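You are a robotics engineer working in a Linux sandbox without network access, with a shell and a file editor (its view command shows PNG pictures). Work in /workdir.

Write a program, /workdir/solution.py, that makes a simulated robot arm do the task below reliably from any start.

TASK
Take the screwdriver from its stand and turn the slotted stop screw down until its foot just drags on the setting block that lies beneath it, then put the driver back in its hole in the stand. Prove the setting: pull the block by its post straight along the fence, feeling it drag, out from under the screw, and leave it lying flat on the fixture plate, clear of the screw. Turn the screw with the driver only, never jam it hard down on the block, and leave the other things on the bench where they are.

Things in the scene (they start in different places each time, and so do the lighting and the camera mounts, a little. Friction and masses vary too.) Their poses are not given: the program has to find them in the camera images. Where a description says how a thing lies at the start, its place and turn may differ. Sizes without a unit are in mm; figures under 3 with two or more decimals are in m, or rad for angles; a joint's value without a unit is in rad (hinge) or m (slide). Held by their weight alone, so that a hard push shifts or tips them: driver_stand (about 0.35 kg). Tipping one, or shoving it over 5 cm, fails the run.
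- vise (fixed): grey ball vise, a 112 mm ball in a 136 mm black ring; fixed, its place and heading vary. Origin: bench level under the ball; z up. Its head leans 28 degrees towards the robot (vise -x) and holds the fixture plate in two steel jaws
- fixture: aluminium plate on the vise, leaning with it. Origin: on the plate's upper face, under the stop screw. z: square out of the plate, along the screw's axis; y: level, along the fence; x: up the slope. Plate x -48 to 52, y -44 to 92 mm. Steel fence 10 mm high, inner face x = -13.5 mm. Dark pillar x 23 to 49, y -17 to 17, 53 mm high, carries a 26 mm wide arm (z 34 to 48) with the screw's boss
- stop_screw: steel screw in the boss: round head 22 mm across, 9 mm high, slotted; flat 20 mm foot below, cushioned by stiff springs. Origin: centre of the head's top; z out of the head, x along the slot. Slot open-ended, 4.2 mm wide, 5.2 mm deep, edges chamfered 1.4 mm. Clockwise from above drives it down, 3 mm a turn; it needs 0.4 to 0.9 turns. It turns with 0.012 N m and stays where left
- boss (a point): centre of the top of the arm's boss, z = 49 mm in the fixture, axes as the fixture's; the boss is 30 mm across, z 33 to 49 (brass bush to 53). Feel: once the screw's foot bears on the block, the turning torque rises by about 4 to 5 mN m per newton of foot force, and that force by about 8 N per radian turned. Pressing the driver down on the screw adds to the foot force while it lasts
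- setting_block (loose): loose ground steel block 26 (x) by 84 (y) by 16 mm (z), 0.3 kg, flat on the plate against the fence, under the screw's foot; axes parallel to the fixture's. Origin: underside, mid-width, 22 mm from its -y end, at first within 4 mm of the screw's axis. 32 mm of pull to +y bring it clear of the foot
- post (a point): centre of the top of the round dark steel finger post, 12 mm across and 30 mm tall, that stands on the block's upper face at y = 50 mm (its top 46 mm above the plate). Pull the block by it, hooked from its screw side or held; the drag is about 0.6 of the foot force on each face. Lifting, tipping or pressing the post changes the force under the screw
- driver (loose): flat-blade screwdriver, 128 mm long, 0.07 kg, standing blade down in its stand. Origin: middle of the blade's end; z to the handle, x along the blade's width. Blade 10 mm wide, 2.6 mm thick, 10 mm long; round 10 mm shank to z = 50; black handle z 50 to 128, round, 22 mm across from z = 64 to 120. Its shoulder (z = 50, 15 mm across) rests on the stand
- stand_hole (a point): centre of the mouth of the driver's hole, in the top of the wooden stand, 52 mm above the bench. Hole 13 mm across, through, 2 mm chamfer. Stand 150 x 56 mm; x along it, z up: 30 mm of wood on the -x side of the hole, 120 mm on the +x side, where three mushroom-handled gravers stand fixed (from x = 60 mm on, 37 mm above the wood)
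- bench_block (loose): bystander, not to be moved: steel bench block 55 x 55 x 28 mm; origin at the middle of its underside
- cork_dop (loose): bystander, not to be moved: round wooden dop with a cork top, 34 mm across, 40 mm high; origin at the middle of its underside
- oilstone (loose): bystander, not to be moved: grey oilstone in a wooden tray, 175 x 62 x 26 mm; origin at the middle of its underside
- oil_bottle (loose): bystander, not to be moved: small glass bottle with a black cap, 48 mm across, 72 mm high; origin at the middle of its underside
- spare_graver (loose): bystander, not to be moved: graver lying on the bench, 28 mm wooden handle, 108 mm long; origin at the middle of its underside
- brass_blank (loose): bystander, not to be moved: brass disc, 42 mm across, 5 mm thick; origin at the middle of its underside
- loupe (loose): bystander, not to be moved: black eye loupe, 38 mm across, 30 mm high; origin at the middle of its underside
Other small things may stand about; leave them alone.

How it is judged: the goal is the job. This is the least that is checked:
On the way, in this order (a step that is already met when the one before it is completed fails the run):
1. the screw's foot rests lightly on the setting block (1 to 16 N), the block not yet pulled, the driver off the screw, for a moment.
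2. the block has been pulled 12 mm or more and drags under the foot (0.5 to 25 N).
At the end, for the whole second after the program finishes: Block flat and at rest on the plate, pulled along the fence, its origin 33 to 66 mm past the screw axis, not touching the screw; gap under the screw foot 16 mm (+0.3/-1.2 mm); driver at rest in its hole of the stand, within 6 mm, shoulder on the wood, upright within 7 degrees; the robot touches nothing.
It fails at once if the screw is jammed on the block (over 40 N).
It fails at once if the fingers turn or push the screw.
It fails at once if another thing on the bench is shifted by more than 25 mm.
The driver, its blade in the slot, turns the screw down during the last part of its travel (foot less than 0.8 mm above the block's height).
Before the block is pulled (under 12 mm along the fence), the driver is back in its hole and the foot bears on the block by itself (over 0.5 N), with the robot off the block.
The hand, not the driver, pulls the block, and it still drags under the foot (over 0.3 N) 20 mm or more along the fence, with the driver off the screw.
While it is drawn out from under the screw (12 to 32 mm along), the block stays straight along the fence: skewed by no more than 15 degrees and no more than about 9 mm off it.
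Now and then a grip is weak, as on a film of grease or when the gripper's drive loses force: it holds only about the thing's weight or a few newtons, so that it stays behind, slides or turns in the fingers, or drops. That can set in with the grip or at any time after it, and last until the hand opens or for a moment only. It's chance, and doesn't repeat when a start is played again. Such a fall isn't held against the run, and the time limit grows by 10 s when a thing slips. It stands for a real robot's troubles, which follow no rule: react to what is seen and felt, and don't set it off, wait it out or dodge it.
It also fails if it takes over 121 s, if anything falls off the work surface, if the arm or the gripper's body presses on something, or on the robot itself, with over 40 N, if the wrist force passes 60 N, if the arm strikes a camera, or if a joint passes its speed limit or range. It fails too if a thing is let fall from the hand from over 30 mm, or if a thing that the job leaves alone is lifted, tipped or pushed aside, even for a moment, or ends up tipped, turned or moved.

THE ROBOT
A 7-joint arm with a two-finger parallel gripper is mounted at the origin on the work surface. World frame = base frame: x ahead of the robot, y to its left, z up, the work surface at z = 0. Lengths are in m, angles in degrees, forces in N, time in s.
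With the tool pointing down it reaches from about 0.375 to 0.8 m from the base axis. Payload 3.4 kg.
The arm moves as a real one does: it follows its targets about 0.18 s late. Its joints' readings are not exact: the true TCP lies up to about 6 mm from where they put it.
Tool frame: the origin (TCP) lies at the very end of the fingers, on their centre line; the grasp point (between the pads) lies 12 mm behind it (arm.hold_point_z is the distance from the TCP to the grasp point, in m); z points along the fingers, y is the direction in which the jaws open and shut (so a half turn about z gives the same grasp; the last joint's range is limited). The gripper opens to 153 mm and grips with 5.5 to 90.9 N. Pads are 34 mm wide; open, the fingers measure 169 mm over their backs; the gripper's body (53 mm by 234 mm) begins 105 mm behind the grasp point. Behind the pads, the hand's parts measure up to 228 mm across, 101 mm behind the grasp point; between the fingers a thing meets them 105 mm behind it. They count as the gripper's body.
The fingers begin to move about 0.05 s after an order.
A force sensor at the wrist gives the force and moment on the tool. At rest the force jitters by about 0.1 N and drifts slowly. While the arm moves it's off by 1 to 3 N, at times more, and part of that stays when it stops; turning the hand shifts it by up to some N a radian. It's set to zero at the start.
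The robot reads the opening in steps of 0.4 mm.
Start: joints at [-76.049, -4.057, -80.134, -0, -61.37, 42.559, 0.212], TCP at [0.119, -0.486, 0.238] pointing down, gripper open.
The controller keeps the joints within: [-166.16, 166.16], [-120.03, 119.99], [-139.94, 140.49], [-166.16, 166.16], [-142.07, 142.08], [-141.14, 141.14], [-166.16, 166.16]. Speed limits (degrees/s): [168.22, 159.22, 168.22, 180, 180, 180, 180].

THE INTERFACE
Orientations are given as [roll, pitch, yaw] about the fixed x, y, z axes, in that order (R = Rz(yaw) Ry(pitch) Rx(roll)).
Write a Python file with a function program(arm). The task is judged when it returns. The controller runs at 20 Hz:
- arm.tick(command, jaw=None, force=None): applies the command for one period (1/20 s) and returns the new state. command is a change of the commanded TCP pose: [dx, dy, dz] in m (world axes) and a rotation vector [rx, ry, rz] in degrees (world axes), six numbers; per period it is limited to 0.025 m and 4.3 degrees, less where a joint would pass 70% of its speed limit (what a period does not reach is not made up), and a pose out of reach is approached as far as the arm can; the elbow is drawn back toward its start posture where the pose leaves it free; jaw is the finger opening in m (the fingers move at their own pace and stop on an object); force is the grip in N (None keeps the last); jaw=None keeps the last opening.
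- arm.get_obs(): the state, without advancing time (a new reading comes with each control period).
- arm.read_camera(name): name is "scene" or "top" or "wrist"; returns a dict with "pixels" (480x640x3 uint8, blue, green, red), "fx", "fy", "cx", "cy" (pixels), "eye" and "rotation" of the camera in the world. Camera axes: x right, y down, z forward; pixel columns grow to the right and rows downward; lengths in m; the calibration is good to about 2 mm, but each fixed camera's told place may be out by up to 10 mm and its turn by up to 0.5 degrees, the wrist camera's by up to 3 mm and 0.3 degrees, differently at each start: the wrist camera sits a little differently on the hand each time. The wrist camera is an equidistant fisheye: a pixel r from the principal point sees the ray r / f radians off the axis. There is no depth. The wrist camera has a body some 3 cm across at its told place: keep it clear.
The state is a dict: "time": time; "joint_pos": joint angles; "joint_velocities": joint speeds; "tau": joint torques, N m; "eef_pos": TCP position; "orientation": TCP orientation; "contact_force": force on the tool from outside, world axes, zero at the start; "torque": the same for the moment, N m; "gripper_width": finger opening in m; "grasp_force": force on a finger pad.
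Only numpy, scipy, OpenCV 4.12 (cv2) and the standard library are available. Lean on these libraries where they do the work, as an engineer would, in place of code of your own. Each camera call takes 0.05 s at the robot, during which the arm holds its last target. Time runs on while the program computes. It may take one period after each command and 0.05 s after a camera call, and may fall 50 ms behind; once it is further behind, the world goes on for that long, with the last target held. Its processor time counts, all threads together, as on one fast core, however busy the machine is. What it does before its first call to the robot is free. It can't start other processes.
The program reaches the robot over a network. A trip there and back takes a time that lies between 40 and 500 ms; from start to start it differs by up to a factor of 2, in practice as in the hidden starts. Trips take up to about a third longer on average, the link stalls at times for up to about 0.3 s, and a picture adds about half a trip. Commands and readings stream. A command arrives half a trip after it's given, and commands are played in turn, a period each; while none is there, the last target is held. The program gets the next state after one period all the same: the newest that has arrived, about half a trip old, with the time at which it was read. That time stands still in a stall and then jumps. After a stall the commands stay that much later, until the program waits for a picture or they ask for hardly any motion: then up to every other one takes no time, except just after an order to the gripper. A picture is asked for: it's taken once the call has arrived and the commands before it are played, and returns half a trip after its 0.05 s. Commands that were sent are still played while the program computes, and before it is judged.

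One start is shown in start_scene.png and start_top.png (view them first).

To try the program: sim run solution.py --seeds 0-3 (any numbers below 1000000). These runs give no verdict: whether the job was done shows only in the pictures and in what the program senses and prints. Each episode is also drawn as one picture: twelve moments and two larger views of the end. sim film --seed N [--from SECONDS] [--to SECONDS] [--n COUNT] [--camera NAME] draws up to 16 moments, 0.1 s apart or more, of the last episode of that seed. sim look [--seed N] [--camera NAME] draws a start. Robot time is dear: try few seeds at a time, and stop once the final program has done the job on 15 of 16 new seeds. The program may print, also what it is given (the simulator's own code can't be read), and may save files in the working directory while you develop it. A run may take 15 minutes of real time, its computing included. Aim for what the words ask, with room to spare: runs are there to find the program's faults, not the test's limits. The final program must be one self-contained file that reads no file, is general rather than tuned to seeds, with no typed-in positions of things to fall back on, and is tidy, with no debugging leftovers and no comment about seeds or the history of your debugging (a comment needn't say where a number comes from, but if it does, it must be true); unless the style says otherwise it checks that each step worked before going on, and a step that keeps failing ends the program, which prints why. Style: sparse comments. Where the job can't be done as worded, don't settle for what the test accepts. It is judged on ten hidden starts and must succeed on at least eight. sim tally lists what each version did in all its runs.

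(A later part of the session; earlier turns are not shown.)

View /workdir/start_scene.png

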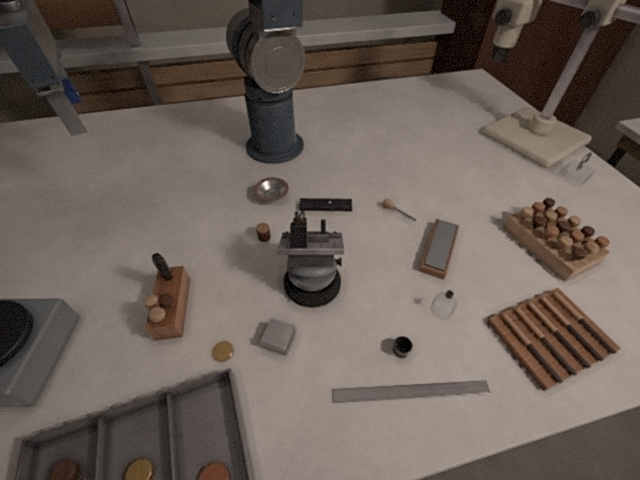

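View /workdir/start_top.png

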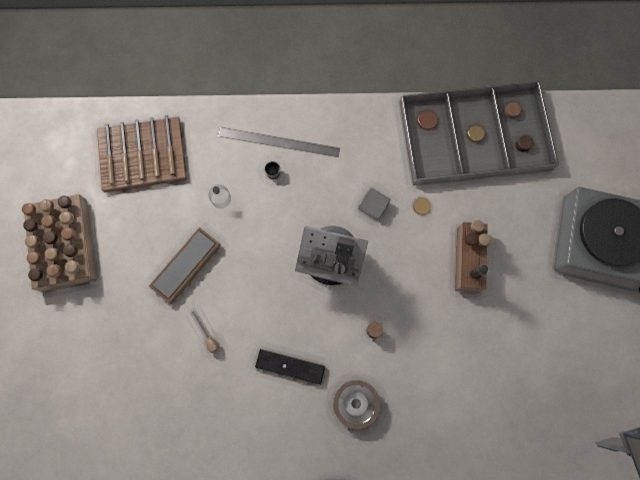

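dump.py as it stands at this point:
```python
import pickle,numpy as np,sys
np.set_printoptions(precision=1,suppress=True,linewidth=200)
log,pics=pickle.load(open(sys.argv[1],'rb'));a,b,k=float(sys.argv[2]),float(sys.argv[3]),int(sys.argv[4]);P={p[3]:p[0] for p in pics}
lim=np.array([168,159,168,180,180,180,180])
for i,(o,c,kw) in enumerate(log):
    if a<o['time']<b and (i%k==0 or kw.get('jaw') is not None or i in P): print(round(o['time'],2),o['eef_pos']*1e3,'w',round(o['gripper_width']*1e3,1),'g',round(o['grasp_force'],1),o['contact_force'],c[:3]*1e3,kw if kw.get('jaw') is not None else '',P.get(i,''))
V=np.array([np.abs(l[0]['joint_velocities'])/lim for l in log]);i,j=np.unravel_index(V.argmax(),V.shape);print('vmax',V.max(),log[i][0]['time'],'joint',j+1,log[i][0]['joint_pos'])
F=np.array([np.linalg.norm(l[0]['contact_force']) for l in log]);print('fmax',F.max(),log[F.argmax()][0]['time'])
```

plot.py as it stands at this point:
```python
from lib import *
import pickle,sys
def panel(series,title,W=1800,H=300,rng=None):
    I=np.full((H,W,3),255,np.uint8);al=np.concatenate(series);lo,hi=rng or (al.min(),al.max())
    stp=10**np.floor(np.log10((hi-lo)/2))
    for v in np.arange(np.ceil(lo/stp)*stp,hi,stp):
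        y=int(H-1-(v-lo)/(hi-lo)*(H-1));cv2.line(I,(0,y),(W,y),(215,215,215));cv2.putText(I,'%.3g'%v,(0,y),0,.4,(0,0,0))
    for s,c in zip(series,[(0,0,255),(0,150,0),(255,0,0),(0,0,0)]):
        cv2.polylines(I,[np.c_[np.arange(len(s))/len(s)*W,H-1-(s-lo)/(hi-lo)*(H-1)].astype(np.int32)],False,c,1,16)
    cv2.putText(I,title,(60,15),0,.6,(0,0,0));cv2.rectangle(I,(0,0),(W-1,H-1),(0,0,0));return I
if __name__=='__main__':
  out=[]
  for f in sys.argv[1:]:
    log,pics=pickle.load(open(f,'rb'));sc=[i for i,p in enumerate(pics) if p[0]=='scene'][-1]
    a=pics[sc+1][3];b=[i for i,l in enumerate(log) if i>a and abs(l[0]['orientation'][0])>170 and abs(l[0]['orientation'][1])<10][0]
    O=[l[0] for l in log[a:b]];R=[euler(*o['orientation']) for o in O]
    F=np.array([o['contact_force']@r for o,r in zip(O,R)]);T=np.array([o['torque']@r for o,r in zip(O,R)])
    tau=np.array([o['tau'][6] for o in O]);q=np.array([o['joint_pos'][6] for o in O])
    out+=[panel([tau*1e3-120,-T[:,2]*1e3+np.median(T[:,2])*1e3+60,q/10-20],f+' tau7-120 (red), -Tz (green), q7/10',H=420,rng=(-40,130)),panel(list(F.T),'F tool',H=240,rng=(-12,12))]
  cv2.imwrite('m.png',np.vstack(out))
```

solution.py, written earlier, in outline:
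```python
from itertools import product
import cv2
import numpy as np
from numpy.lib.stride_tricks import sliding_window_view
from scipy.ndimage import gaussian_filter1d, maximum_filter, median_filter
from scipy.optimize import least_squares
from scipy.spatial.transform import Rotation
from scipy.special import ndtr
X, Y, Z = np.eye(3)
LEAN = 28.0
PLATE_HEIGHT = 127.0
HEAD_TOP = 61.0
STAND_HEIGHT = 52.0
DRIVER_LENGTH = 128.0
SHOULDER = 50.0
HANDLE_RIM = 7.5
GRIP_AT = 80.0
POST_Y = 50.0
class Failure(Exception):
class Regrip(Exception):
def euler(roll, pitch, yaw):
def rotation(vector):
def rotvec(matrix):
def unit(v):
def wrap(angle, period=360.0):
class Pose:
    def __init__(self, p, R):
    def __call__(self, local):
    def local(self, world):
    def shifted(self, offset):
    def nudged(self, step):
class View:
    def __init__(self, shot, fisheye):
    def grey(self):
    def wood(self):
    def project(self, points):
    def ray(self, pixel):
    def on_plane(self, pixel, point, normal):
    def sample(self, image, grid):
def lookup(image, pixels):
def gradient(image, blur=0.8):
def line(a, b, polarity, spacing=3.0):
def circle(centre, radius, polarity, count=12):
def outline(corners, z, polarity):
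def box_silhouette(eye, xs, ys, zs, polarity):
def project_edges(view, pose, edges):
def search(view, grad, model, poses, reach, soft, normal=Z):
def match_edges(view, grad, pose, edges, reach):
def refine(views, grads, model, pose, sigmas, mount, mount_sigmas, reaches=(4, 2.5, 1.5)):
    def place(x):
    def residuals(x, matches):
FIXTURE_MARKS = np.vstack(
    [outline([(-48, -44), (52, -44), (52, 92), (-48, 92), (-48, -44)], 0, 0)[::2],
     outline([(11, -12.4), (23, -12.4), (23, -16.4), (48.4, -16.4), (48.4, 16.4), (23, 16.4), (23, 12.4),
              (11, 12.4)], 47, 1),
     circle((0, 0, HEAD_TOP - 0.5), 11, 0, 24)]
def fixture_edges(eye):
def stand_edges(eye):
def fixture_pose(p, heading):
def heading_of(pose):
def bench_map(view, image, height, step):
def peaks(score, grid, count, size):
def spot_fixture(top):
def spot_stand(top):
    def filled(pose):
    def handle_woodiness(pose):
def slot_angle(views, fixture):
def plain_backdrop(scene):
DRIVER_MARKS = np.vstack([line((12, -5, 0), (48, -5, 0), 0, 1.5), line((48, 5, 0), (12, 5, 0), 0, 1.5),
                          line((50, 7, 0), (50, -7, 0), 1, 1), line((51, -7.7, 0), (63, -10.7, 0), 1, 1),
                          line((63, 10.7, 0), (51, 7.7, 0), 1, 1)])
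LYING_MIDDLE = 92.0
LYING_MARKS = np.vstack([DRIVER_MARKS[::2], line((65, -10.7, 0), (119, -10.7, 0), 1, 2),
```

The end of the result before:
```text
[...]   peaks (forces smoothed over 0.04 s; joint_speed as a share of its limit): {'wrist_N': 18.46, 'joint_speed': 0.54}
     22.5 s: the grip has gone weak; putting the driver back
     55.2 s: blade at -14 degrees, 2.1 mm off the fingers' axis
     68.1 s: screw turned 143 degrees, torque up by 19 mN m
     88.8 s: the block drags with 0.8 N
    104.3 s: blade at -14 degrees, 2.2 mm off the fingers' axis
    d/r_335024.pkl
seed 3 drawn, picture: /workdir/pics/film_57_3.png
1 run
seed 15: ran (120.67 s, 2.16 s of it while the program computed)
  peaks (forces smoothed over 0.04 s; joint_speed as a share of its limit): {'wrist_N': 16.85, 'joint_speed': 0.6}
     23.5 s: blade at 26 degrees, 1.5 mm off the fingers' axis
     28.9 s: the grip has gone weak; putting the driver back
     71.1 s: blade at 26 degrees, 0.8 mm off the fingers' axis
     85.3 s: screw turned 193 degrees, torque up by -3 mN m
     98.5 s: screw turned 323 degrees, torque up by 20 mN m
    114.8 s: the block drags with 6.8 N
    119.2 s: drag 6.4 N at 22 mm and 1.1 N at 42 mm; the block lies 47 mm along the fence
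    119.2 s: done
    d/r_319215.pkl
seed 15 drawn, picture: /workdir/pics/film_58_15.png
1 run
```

```bash
cd /workdir; python3 dump.py d/r_335024.pkl 21 47 12; python3 dump.py d/r_319215.pkl 28 62 12; cat > tq2.py <<'E'
from plot import *
out=[]
for f,a,b in zip(*[iter(sys.argv[1:])]*3):
    log,pics=pickle.load(open(f,'rb'));O=[l[0] for l in log if float(a)<l[0]['time']<float(b)];R=[euler(*o['orientation']) for o in O]
    F=np.array([o['contact_force']@r for o,r in zip(O,R)]);tau=np.array([o['tau'][6] for o in O])*1e3-120
    out+=[panel([tau,np.convolve(tau,np.ones(12)/12)[:len(tau)],np.array([o['joint_velocities'][6] for o in O])-40],f,H=350,rng=(-40,90)),panel(list(F.T),'F tool',H=280,rng=(-14,14))]
cv2.imwrite('m.png',np.vstack(out))
E
python3 tq2.py d/r_335024.pkl 59 70 d/r_335024.pkl 108 121
```

View /workdir/m.png

```text
21.42 [ 767.4 -194.   547.3] w 21.2 g 50.0 [-0.8 -0.7 -1.6] [0. 0. 0.]  scene
21.48 [ 767.4 -193.9  547.4] w 21.2 g 50.0 [-0.9 -0.5 -1.5] [0. 0. 0.]  
21.87 [ 767.5 -193.9  547.8] w 21.2 g 50.0 [-0.6 -0.9 -1.6] [0. 0. 0.] {'jaw': 0.026, 'force': None} 
22.49 [ 767.5 -194.   547.7] w 25.9 g 0.4 [-1.3 -0.9 -1.5] [0. 0. 0.]  scene
23.06 [ 767.5 -194.   547.4] w 25.9 g 0.4 [-0.7 -0.9 -1.6] [-1.  -0.3 -0.6]  wrist
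23.12 [ 767.5 -193.9  547.4] w 25.9 g 0.4 [-0.6 -0.8 -1.7] [-2.1 -0.5 -1.3] {'jaw': 0.0, 'force': None} 
23.51 [ 764.1 -194.4  544.2] w 21.2 g 49.9 [-0.8 -0.8 -1.5] [-9.3 -2.4 -6.7]  
24.12 [ 678.7 -218.3  484.1] w 21.2 g 49.9 [-1.5 -0.2 -1.1] [ -9.3  -2.4 -12.8]  
24.72 [ 567.5 -246.6  344.6] w 21.2 g 49.9 [-0.  -1.  -0.5] [ -7.3  -1.9 -13.8]  
25.59 [ 469.4 -271.5  168.3] w 21.2 g 49.9 [-0.9  0.  -0.9] [ 0.   0.  -2.2]  wrist
25.74 [ 469.2 -271.7  168. ] w 21.2 g 49.9 [-1.   0.2 -0.9] [ 0.   0.  -4.3]  
26.34 [ 466.7 -270.5  139.7] w 21.2 g 49.9 [-1.   0.  -1.8] [0. 0. 0.]  
26.94 [ 468.9 -271.5  140.7] w 21.2 g 49.9 [-0.7  0.2 -1.1] [ 0.   0.  -0.3]  
27.53 [ 469.2 -271.7  138.9] w 21.2 g 49.9 [-2.2  0.5  8. ] [0.  0.  0.4]  
28.14 [ 472.3 -271.4  140.8] w 21.2 g 49.9 [-0.4 -0.  -1.5] [0. 0. 0.]  
28.73 [ 472.4 -271.2  141. ] w 21.2 g 49.9 [-0.7 -0.  -1.1] [ 0.   0.  -0.3]  
29.33 [ 471.8 -270.8  138.8] w 21.2 g 49.9 [-1.9  0.2 10.5] [0.  0.  0.5]  
29.94 [ 464.  -270.7  140.2] w 21.2 g 49.9 [-0.8 -0.1 -0.8] [0. 0. 0.]  
30.53 [ 463.7 -271.1  140.7] w 21.2 g 49.9 [-0.7 -0.2 -1.2] [ 0.   0.  -0.3]  
31.14 [ 464.1 -271.2  138.4] w 21.2 g 49.9 [-1.8  0.3  7.6] [0.  0.  4.1]  
31.74 [ 466.2 -269.5  140.2] w 21.2 g 49.9 [-0.6 -0.1 -0.9] [0. 0. 0.]  
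32.34 [ 467.9 -266.9  140.8] w 21.2 g 49.9 [-1.  -0.1 -1.3] [ 0.   0.  -0.3]  
32.94 [ 467.6 -266.3  138.8] w 21.2 g 49.9 [-1.7  0.6  9.3] [0.  0.  0.5]  
33.54 [ 467.9 -272.   140.2] w 21.2 g 49.9 [-0.6 -0.5 -0.7] [0. 0. 0.]  
34.14 [ 467.5 -274.9  140.5] w 21.2 g 49.9 [-0.7  0.2 -1.2] [ 0.   0.  -0.3]  
34.74 [ 467.8 -275.5  138.8] w 21.2 g 49.9 [-1.8  0.8  8.7] [0.  0.  0.5]  
35.33 [ 473.1 -273.   140.7] w 21.2 g 49.9 [-0.4  0.1 -1. ] [0. 0. 0.]  
35.94 [ 475.6 -271.1  140.7] w 21.2 g 49.9 [-1.  -0.  -0.6] [ 0.   0.  -0.3]  
36.54 [ 475.8 -270.6  138.9] w 21.2 g 49.9 [-2.4  0.9  8.3] [0.  0.  0.4]  
37.13 [ 468.3 -270.1  140.1] w 21.2 g 49.9 [-0.1 -0.1 -0.8] [0. 0. 0.]  
37.73 [ 459.9 -270.7  140.7] w 21.2 g 49.9 [-0.6 -0.  -1.1] [ 0.   0.  -0.3]  
38.34 [ 459.5 -271.   138.7] w 21.2 g 49.9 [-0.9  0.  -1.2] [ 0.   0.  -0.3]  
38.94 [ 459.5 -271.2  134.4] w 21.2 g 49.9 [-1.9  0.1 -0.9] [ 0.   0.  -0.3]  
39.54 [ 459.6 -271.2  130.6] w 21.2 g 49.9 [-1.5  0.2 -0.7] [0. 0. 0.]  
39.63 [ 459.6 -271.2  130.6] w 21.2 g 49.9 [-1.5  0.1 -0.6] [0. 0. 0.] {'jaw': 0.0, 'force': 12} 
40.14 [ 460.5 -271.7  127.2] w 21.6 g 12.0 [-1.5 -0.  -0.4] [ 0.  0. -4.]  
40.74 [ 459.2 -270.9   90.8] w 21.6 g 12.0 [-1.1  0.5 -0.6] [0. 0. 0.]  
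41.34 [ 459.6 -271.2   90.1] w 21.6 g 12.0 [-1.1  0.  -0.3] [ 0.   0.  -0.3]  
41.54 [ 459.8 -271.3   89.6] w 21.6 g 12.0 [-1.7  1.6  6.4] [0. 0. 0.] {'jaw': 0.045, 'force': None} 
41.93 [ 460.3 -271.6   89.3] w 41.0 g 0.0 [-1.2  0.   0.1] [0. 0. 0.] {'jaw': 0.07, 'force': None} 
42.54 [ 460.8 -270.5  120.7] w 69.8 g 0.0 [-1.5 -0.4 -0.2] [0. 0. 0.]  
43.17 [ 465.9 -270.   158.7] w 69.8 g 0.0 [-0.8  0.   0.1] [0. 0. 0.] {'jaw': 0.036, 'force': None} wrist
43.62 [ 467.5 -271.   155. ] w 39.6 g 0.0 [ 0.5 -0.5  0.4] [0. 0. 0.]  
44.23 [ 465.6 -271.5  145. ] w 36.0 g 0.0 [-1.3  0.1  0.1] [ 0.1 -0.1 -5.9]  
44.83 [ 464.8 -271.3   90.9] w 36.0 g 0.0 [-0.6 -0.4 -0.9] [0. 0. 0.]  
45.03 [ 465.7 -271.9   86.7] w 36.0 g 0.0 [-0.9  0.3 -0.1] [0. 0. 0.] {'jaw': 0.0, 'force': 50.0} 
45.43 [ 466.3 -272.2   86.8] w 21.2 g 50.0 [-1.1  0.2 -1.1] [0. 0. 0.]  
46.02 [ 466.4 -272.2   86.7] w 21.2 g 50.0 [-0.1 -0.4  2.7] [-0.   0.   2.4]  wrist
46.46 [ 463.9 -270.8   91.4] w 21.2 g 50.0 [-0.5 -0.1 -2.2] [-0.   0.   4.7]  
vmax 0.5434616501007521 70.4417 joint 7 [-15.4 -32.1 -98.4   5.6 -67.4  27.6  34.6]
fmax 19.562507113215265 33.1417
28.17 [553.9 172.  253.6] w 21.2 g 49.9 [-1.4 -1.8 -0.5] [ 0.1 -0.  -0.2]  
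28.62 [554.5 171.7 251.9] w 21.2 g 49.9 [-1.6 -1.9 -0.4] [ 0.1 -0.  -0.2] {'jaw': 0.026, 'force': None} 
28.77 [554.7 171.6 251.4] w 21.2 g 49.9 [-2.  -1.8 -0. ] [ 0.1 -0.  -0.2]  
29.02 [555.2 171.5 250.7] w 25.9 g 0.1 [-1.8 -1.8 -0.1] [-1.7  0.5  3.2] {'jaw': 0.0, 'force': None} 
29.37 [552.4 171.5 252.9] w 21.2 g 49.9 [-0.9 -2.6 -1.3] [-1.7  0.5  3.2]  
30.03 [537.5 176.5 285. ] w 21.2 g 49.9 [-1.2 -1.8 -0.5] [ 0.7 -0.8  1. ]  wrist
30.33 [537.4 176.1 284.9] w 21.2 g 49.9 [-1.3 -1.6 -0.6] [ 5.  -5.6  7. ]  
30.93 [584.  122.8 351.1] w 21.2 g 49.9 [-1.8 -2.3  0.2] [ 6.4 -7.3  9. ]  
31.53 [661.   35.8 460.1] w 21.2 g 49.9 [-1.1 -0.1 -0.7] [ 5.7 -6.5  8. ]  
32.13 [725.2 -38.2 550.7] w 21.2 g 49.9 [-0.3 -0.   0. ] [0. 0. 0.]  
32.75 [730.  -40.9 555.4] w 21.2 g 50.0 [-0.8  0.2 -0.7] [0. 0. 0.]  scene
33.1 [730.1 -41.3 555.6] w 21.2 g 50.0 [-1.5 -0.2 -0.6] [0. 0. 0.]  
33.76 [730.2 -41.4 555.3] w 21.2 g 50.0 [-1.5 -0.4 -1.1] [0. 0. 0.]  scene
34.06 [730.1 -41.4 555.6] w 21.2 g 50.0 [-1.6 -0.5 -0.9] [0. 0. 0.]  
34.77 [730.1 -41.4 555.6] w 21.2 g 50.0 [-1.4 -1.1 -1.2] [0. 0. 0.]  scene
35.02 [730.1 -41.4 555.7] w 21.2 g 50.0 [-1.5 -1.  -1.3] [0. 0. 0.]  
35.78 [730.3 -41.4 555.8] w 21.2 g 50.0 [-1.5 -1.5 -1. ] [0. 0. 0.]  scene
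35.98 [730.3 -41.4 555.8] w 21.2 g 50.0 [-1.6 -1.3 -1. ] [0. 0. 0.]  
36.79 [730.  -41.4 555.9] w 21.2 g 50.0 [-1.4 -2.  -0.6] [0. 0. 0.]  scene
36.95 [730.1 -41.4 555.9] w 21.2 g 50.0 [-1.3 -1.8 -0.6] [0. 0. 0.]  
38.19 [730.2 -41.4 555.7] w 21.2 g 50.0 [-0.6 -2.5 -0.2] [0. 0. 0.]  scene
38.65 [730.2 -41.4 555.7] w 21.2 g 50.0 [-0.5 -2.5 -0.2] [-0.9 -0.6 -0.6]  wrist
39.25 [713.1 -51.9 544. ] w 21.2 g 50.0 [-0.8 -1.6 -0.5] [-8.4 -5.3 -7.3]  
39.85 [ 619.9 -112.7  464.5] w 21.2 g 50.0 [-1.8 -1.6  0.6] [ -8.4  -5.3 -13.8]  
40.45 [ 519.9 -175.2  307.3] w 21.2 g 50.0 [-1.3 -0.4  0.5] [-4.6 -2.9 -9.8]  
41.17 [ 455.4 -214.7  176.6] w 21.2 g 50.0 [-1.6 -0.6 -0.3] [-0.  -0.  -2.1]  wrist
41.41 [ 455.1 -215.   176. ] w 21.2 g 50.0 [-1.5 -0.4 -0.1] [-0.  -0.  -2.1]  
42.02 [ 454.2 -214.7  153.6] w 21.2 g 50.0 [-1.5 -0.7 -0.3] [ 0.  -0.6  0.3]  
42.62 [ 454.8 -216.3  154.5] w 21.2 g 50.0 [-1.6 -0.4 -0.2] [ 0.   0.  -0.3]  
43.22 [ 454.3 -216.1  149.7] w 21.2 g 50.0 [-1.6 -0.7 -0.3] [ 0.   0.  -0.3]  
43.82 [ 454.3 -216.1  145.5] w 21.2 g 50.0 [-1.9 -0.5 -0.2] [ 0.   0.  -0.4]  
44.42 [ 454.3 -216.1  141.4] w 21.2 g 50.0 [-2.1 -0.4  1.8] [ 0.   0.  -0.3]  
45.02 [ 456.9 -216.5  152.3] w 21.2 g 50.0 [-1.3 -1.1 -0.1] [0. 0. 0.]  
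45.62 [ 456.9 -214.   152.8] w 21.2 g 50.0 [-1.3 -0.6 -0.5] [ 0.   0.  -0.4]  
46.22 [ 455.6 -213.1  149.5] w 21.2 g 50.0 [-1.3 -0.6 -0.2] [ 0.   0.  -0.3]  
46.81 [ 456.  -213.3  145.5] w 21.2 g 50.0 [-1.6 -0.7 -0.5] [ 0.   0.  -0.3]  
47.42 [ 456.1 -213.3  141.4] w 21.2 g 50.0 [-2.  -0.4  4. ] [ 0.   0.  -0.3]  
48.01 [ 453.6 -214.7  150.7] w 21.2 g 50.0 [-1.9 -0.3  0.2] [0. 0. 0.]  
48.62 [ 448.4 -215.7  152.1] w 21.2 g 50.0 [-1.6 -0.8 -0.4] [ 0.   0.  -0.4]  
49.22 [ 449.3 -216.2  151.2] w 21.2 g 50.0 [-1.1 -0.5 -0.3] [ 0.   0.  -0.3]  
49.81 [ 449.3 -216.2  146.7] w 21.2 g 50.0 [-1.5 -0.8 -0.4] [ 0.   0.  -0.3]  
50.42 [ 449.3 -216.3  142.4] w 21.2 g 50.0 [-1.8 -1.  -0.2] [ 0.   0.  -0.3]  
51.02 [ 448.6 -215.6  143.8] w 21.2 g 50.0 [-2.1 -0.2 -1.6] [0. 0. 0.]  
51.62 [ 451.9 -211.3  153.3] w 21.2 g 50.0 [-1.7 -0.6 -0.5] [ 0.   0.  -0.3]  
52.22 [ 451.1 -210.9  151.5] w 21.2 g 50.0 [-1.7 -0.6 -0.5] [ 0.   0.  -0.4]  
52.82 [ 451.6 -211.2  147.3] w 21.2 g 50.0 [-1.5 -0.7 -0.2] [ 0.   0.  -0.3]  
53.42 [ 451.7 -211.2  143.1] w 21.2 g 50.0 [-1.7 -0.7 -0.1] [ 0.   0.  -0.3]  
54.02 [ 451.8 -211.3  138.9] w 21.2 g 50.0 [-1.2 -0.9 -0.2] [ 0.   0.  -0.3]  
54.62 [ 451.6 -211.2  135.3] w 21.2 g 50.0 [-1.2 -1.   0.1] [0. 0. 0.]  
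54.72 [ 451.6 -211.2  135.3] w 21.2 g 50.0 [-1.3 -1.   0.1] [0. 0. 0.] {'jaw': 0.0, 'force': 12} 
55.22 [ 452.5 -211.7  127.8] w 21.6 g 12.0 [-1.4 -1.5  0.3] [0. 0. 0.]  
55.82 [ 451.4 -211.2  103.3] w 21.6 g 12.0 [-1.3 -0.6 -0.4] [ 0.   0.  -0.3]  
56.42 [ 452.  -211.2  102.2] w 21.6 g 12.0 [-1.5 -0.6 -0. ] [ 0.   0.  -0.3]  
57.02 [ 451.7 -211.2   98.2] w 21.6 g 12.0 [-1.6 -0.5 -0.1] [ 0.   0.  -0.3]  
57.61 [ 451.7 -211.2   94.6] w 21.6 g 12.0 [-1.5 -0.7 -0.2] [ 0.   0.  -0.3]  
58.17 [ 451.9 -211.3   91.8] w 21.6 g 12.0 [-3.  -0.   7.9] [0. 0. 0.] {'jaw': 0.045, 'force': None} 
58.22 [ 451.9 -211.3   91.8] w 21.6 g 12.0 [-3.5  0.2 10.9] [0. 0. 0.]  
58.52 [ 452.2 -211.3   91.6] w 41.0 g 0.0 [-1.7 -0.8  0.1] [0. 0. 0.] {'jaw': 0.07, 'force': None} 
58.82 [ 451.5 -211.    92.2] w 57.2 g 0.0 [-1.  -0.7 -0.2] [-0.1 -0.7  8.2]  
59.62 [ 449.4 -216.4  159.2] w 69.8 g 0.0 [-1.5 -0.9  0.5] [0. 0. 0.] {'jaw': 0.036, 'force': None} wrist
59.83 [ 450.8 -216.8  160.8] w 69.8 g 0.0 [-1.7 -0.5  0.1] [0. 0. 0.]  
60.42 [ 447.7 -213.8  146.1] w 36.0 g 0.0 [-1.5 -0.6  0.5] [ 0.1 -0.  -5.9]  
61.02 [ 447.3 -213.6  107.3] w 36.0 g 0.0 [-1.3 -0.   0.6] [0. 0. 0.]  
61.37 [ 447.9 -213.9   87.4] w 36.0 g 0.0 [-1.6 -0.5 -0. ] [0. 0. 0.] {'jaw': 0.0, 'force': 50.0} 
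61.62 [ 448.6 -214.2   87.4] w 32.4 g 0.0 [-1.4 -0.3  0.4] [0. 0. 0.]  
vmax 0.6031605540011212 100.8083 joint 7 [ 16.9 -22.4 -90.7 -10.1 -63.   31.1  62.7]
fmax 18.004977823015157 107.825
```

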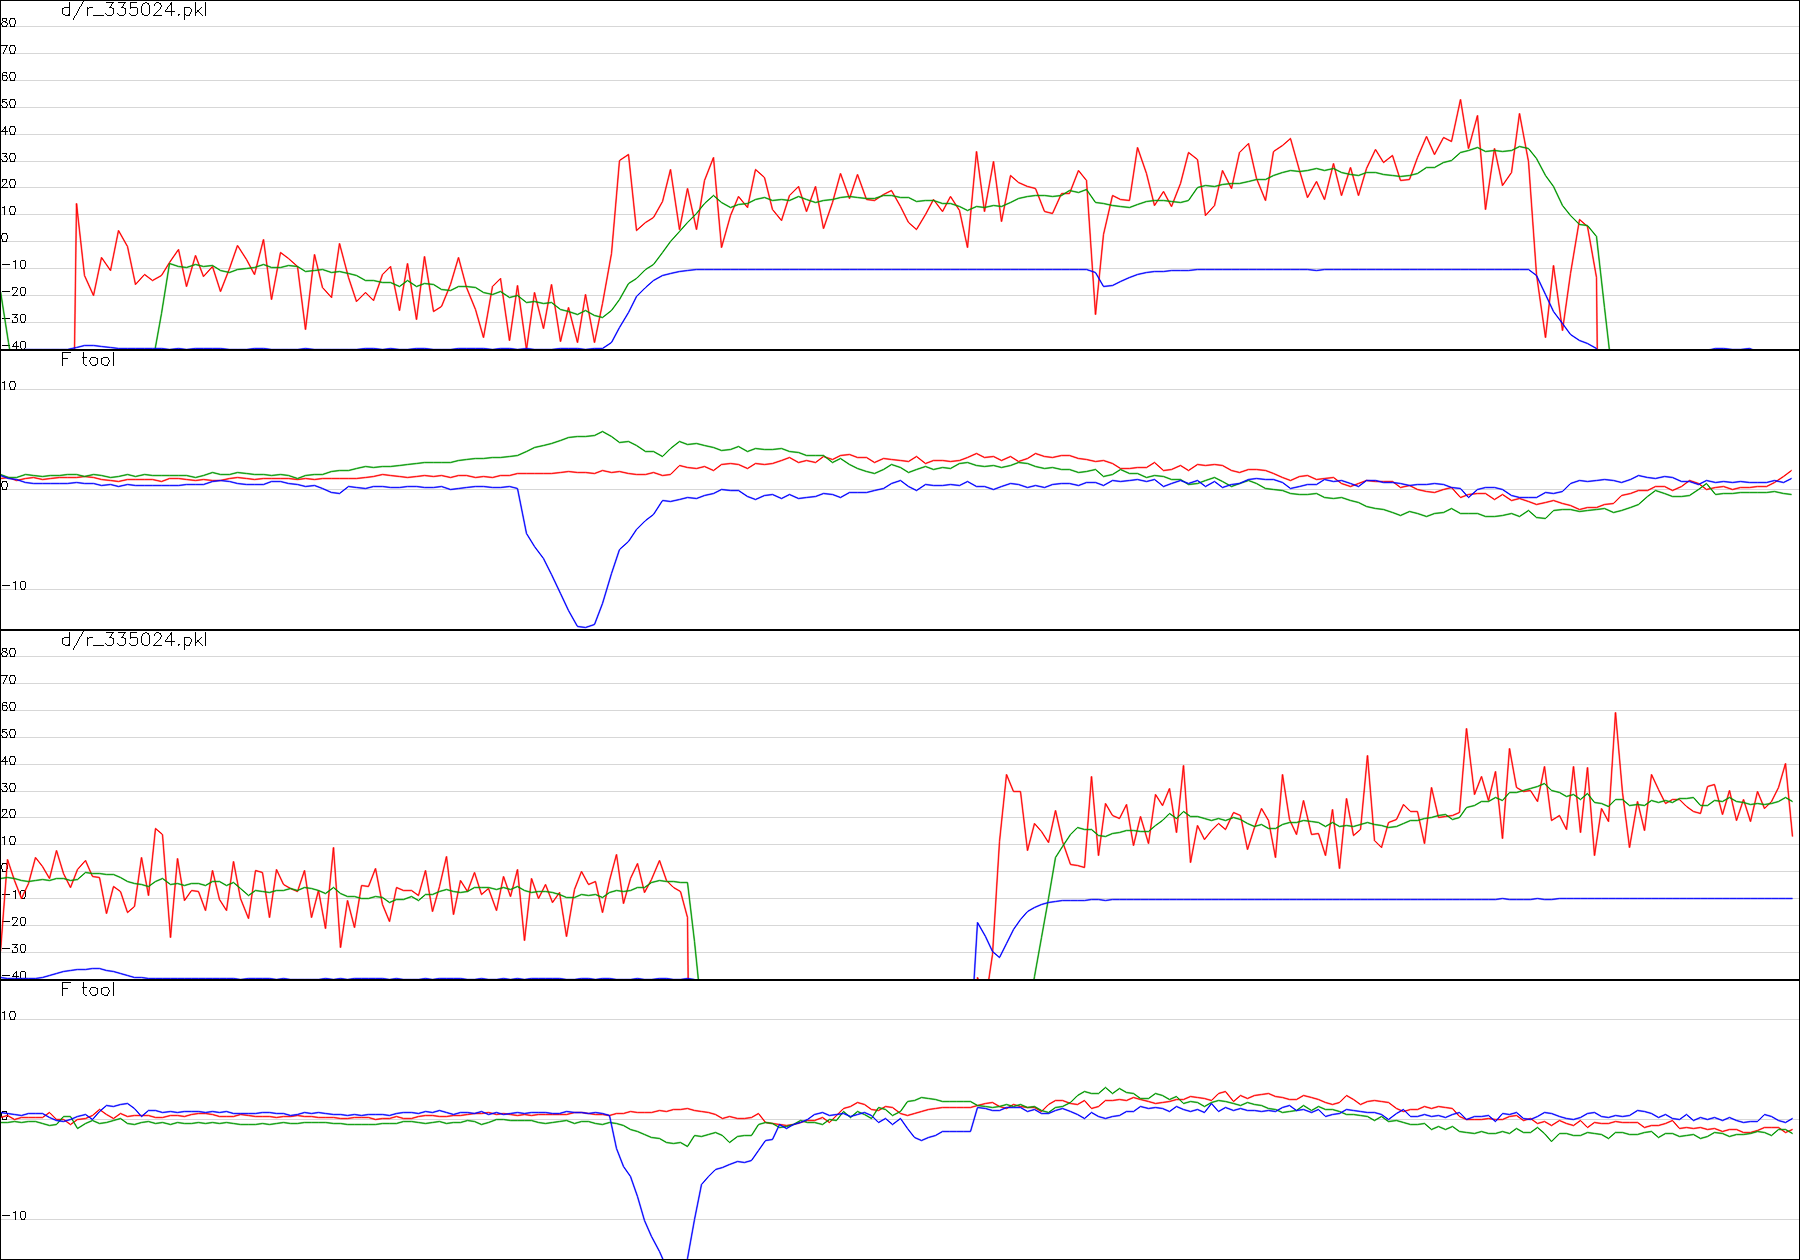

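```bash
cd /workdir; cat > t.py <<'E'
from plot import *
from solution import *
np.set_printoptions(precision=2,suppress=True,linewidth=200)
H=lambda o:Pose(o['eef_pos']*1e3,euler(*o['orientation']));out=[]
ls=np.linalg.lstsq;RES=[]
def spy(A,b,rcond): r=ls(A,b,rcond=None);RES.append((b.T,(A@r[0]-b)[:,0]));return r
for f,a,b in (('d/r_335024.pkl',62.5,68),('d/r_335024.pkl',115,121),('d/r_325973.pkl',67.5,80),('d/r_346783.pkl',37.5,46.5),('d/r_319215.pkl',77.5,85.5)):
    log,pics=pickle.load(open(f,'rb'));W=[p[2] for p in pics if p[0]=='wrist'][:3]
    sc=[p for p in pics if p[0]=='scene' and p[2]['time']<a][-6:]
    np.linalg.lstsq=spy;tip,top,_=measure_blade([(View(c,False),H(o)) for n,c,o,_ in sc],np.array([0,0,80.]));np.linalg.lstsq=ls;print(tip,top,RES[-1][1])
    A=np.vstack([np.c_[np.eye(3),H(o).R] for o in W]);c=ls(A,np.concatenate([o['contact_force'] for o in W]),rcond=1e-2)[0]
    O=[l[0] for l in log if a<l[0]['time']<b];F=np.array([(o['contact_force']-c[:3])@H(o).R-c[3:] for o in O])
    tau=np.array([o['tau'][6] for o in O])*1e3-120;tc=tau+np.cross(tip,F)[:,2];sm=lambda x:np.convolve(x,np.ones(14)/14,'valid')
    out.append(np.hstack([panel([sm(tau),sm(tc)],f,W=900,H=280,rng=(0,60)),panel(list(F.T),'F tool',W=900,H=280,rng=(-7,7))]))
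cv2.imwrite('m.png',np.vstack(out))
log,pics=pickle.load(open('d/r_319215.pkl','rb'));sc=[p for p in pics if p[0]=='scene' and 30<p[2]['time']<40]
np.linalg.lstsq=spy;print(measure_blade([(View(c,False),H(o)) for n,c,o,_ in sc],np.array([0,0,85.])),RES[-1])
cv2.imwrite('m2.png',np.hstack([cv2.resize(cv2.convertScaleAbs(p[1]['pixels'][30:210,280:400],alpha=1.5),None,fx=2.5,fy=2.5) for p in sc]))
E
python3 t.py
```

View /workdir/m.png

View /workdir/m2.png

```text
[ 2.14  0.28 80.  ] [ 2.08 -0.27  0.  ] [ 0.07 -0.13 -0.01  0.15 -0.1   0.01]
[ 2.2  0.2 80. ] [ 2.44 -0.09  0.  ] [-0.11  0.19 -0.04 -0.07 -0.01  0.04]
[ 1.39  0.25 80.  ] [ 1.67 -0.5   0.  ] [ 0.08 -0.16  0.09  0.02 -0.02 -0.01]
[ 1.36  0.18 80.  ] [1.72 0.13 0.  ] [-0.05  0.12 -0.08 -0.03  0.04 -0.01]
[ 0.22  0.75 80.  ] [ 0.64 -0.41  0.  ] [ 0.02 -0.05  0.04  0.01 -0.02  0.01]
(array([11.8 ,  0.74, 85.  ]), array([ 0.15, -0.12,  0.  ]), np.float64(28.0)) (array([[ 0.11,  5.9 , 11.16, 14.2 , 14.16, 10.66],
       [ 3.46,  3.62,  3.76,  3.65,  3.26,  3.6 ]]), array([-0.11,  0.11,  0.08, -0.04, -0.17,  0.13]))
```

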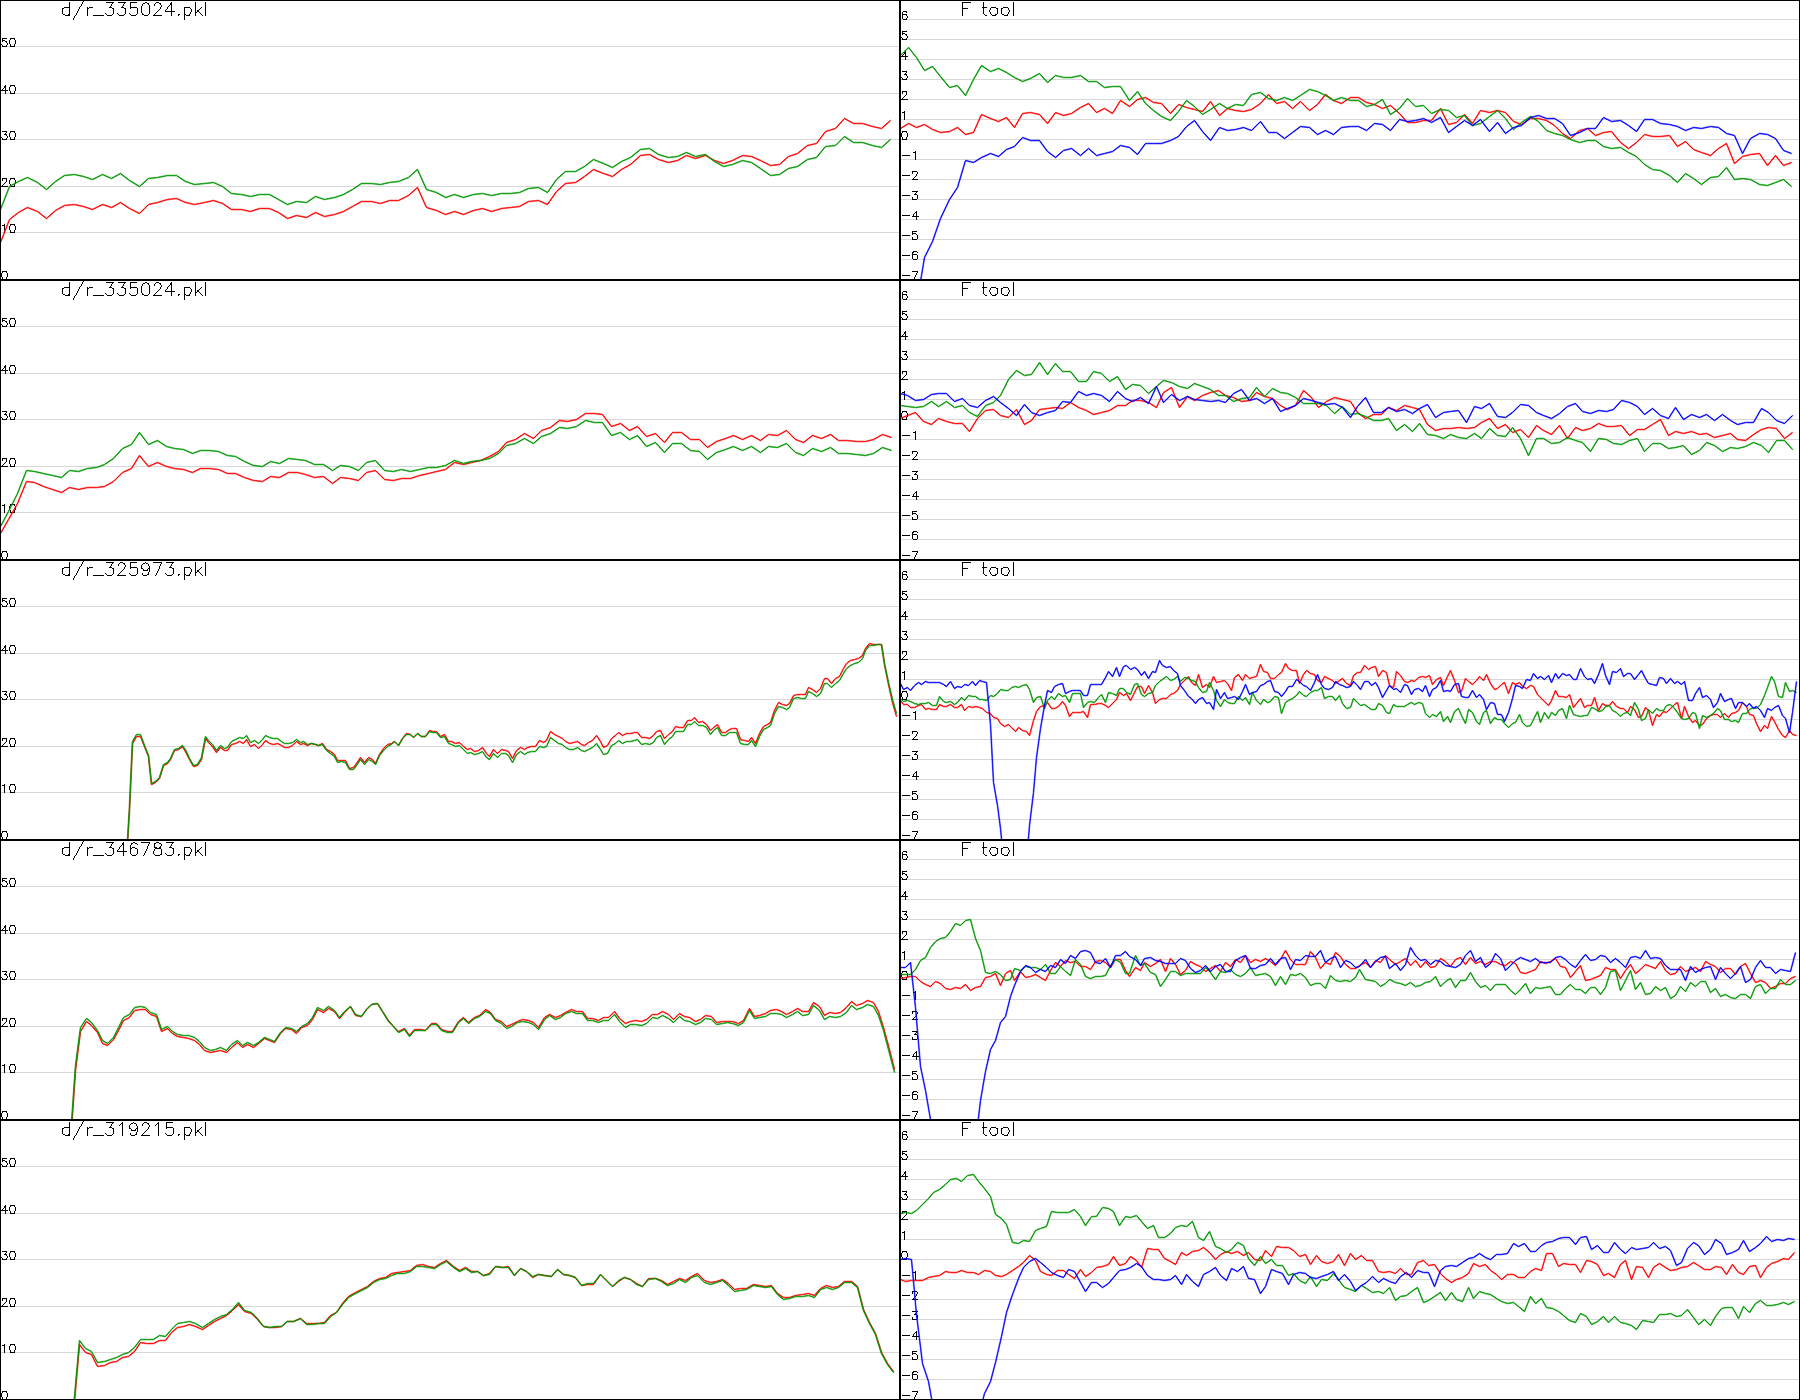

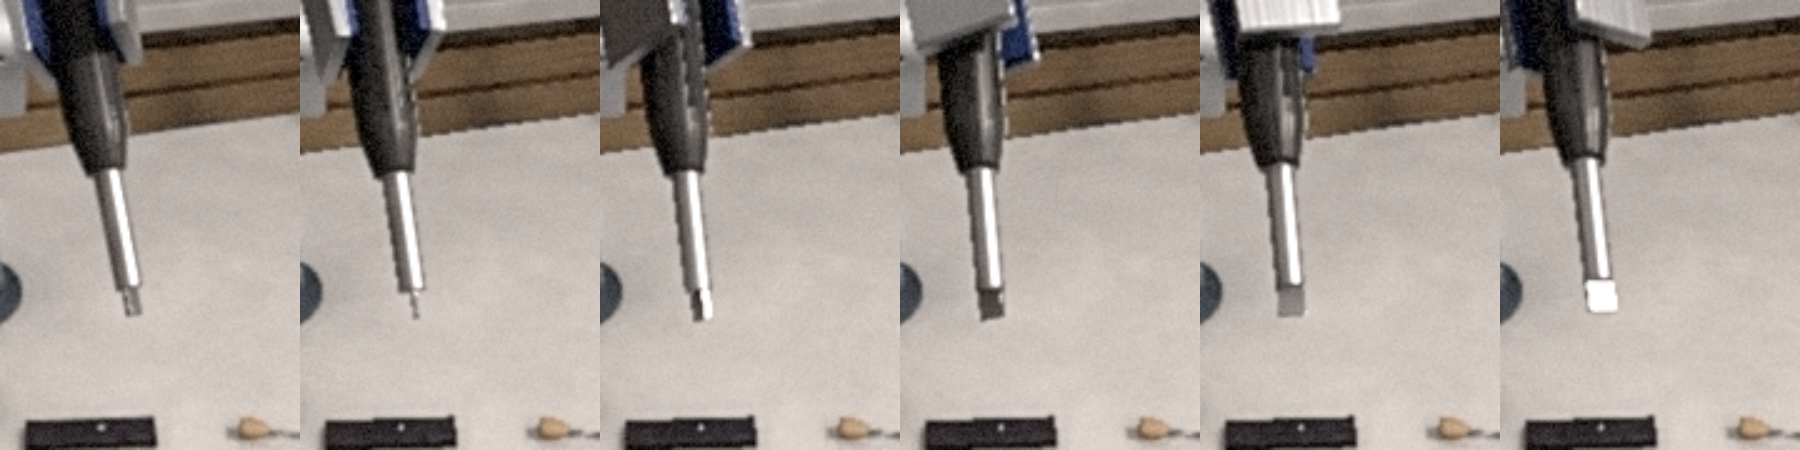

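```bash
cd /workdir; cat > t.py <<'E'
from plot import *
np.set_printoptions(precision=2,suppress=True,linewidth=200);out=[]
for f in ('d/r_335024.pkl','d/r_346783.pkl','d/r_314381.pkl'):
    log,pics=pickle.load(open(f,'rb'));print([p[2]['eef_pos']*1e3 for p in pics[:2]],pics[1][2]['orientation'],log[0][0]['eef_pos']*1e3,log[3][0]['eef_pos']*1e3)
    P=pics[1][2]['eef_pos']*1e3+np.cumsum([l[1][:3] for l in log],0)*1e3;A=np.array([l[0]['eef_pos']*1e3 for l in log])
    still=np.convolve([np.linalg.norm(l[1][:3])>4e-4 for l in log],np.ones(9))[:len(log)]==0
    E=(A-P)[still][:600];out.append(panel(list(E.T),f,rng=(-3,3),H=400))
cv2.imwrite('m.png',np.vstack(out))
E
python3 t.py
```

View /workdir/m.png

```text
[array([ 118.67, -485.24,  237.82]), array([ 118.67, -485.23,  237.82])] [180.    -0.09 103.74] [ 118.67 -485.24  237.82] [ 118.67 -485.24  237.82]
[array([ 118.67, -485.24,  237.82]), array([ 118.67, -485.24,  237.82])] [180.    -0.08 103.74] [ 118.67 -485.24  237.82] [ 118.67 -485.24  237.82]
[array([ 118.67, -485.24,  237.82]), array([ 118.67, -485.24,  237.82])] [180.    -0.08 103.74] [ 118.66 -485.24  237.82] [ 118.67 -485.24  237.82]
```

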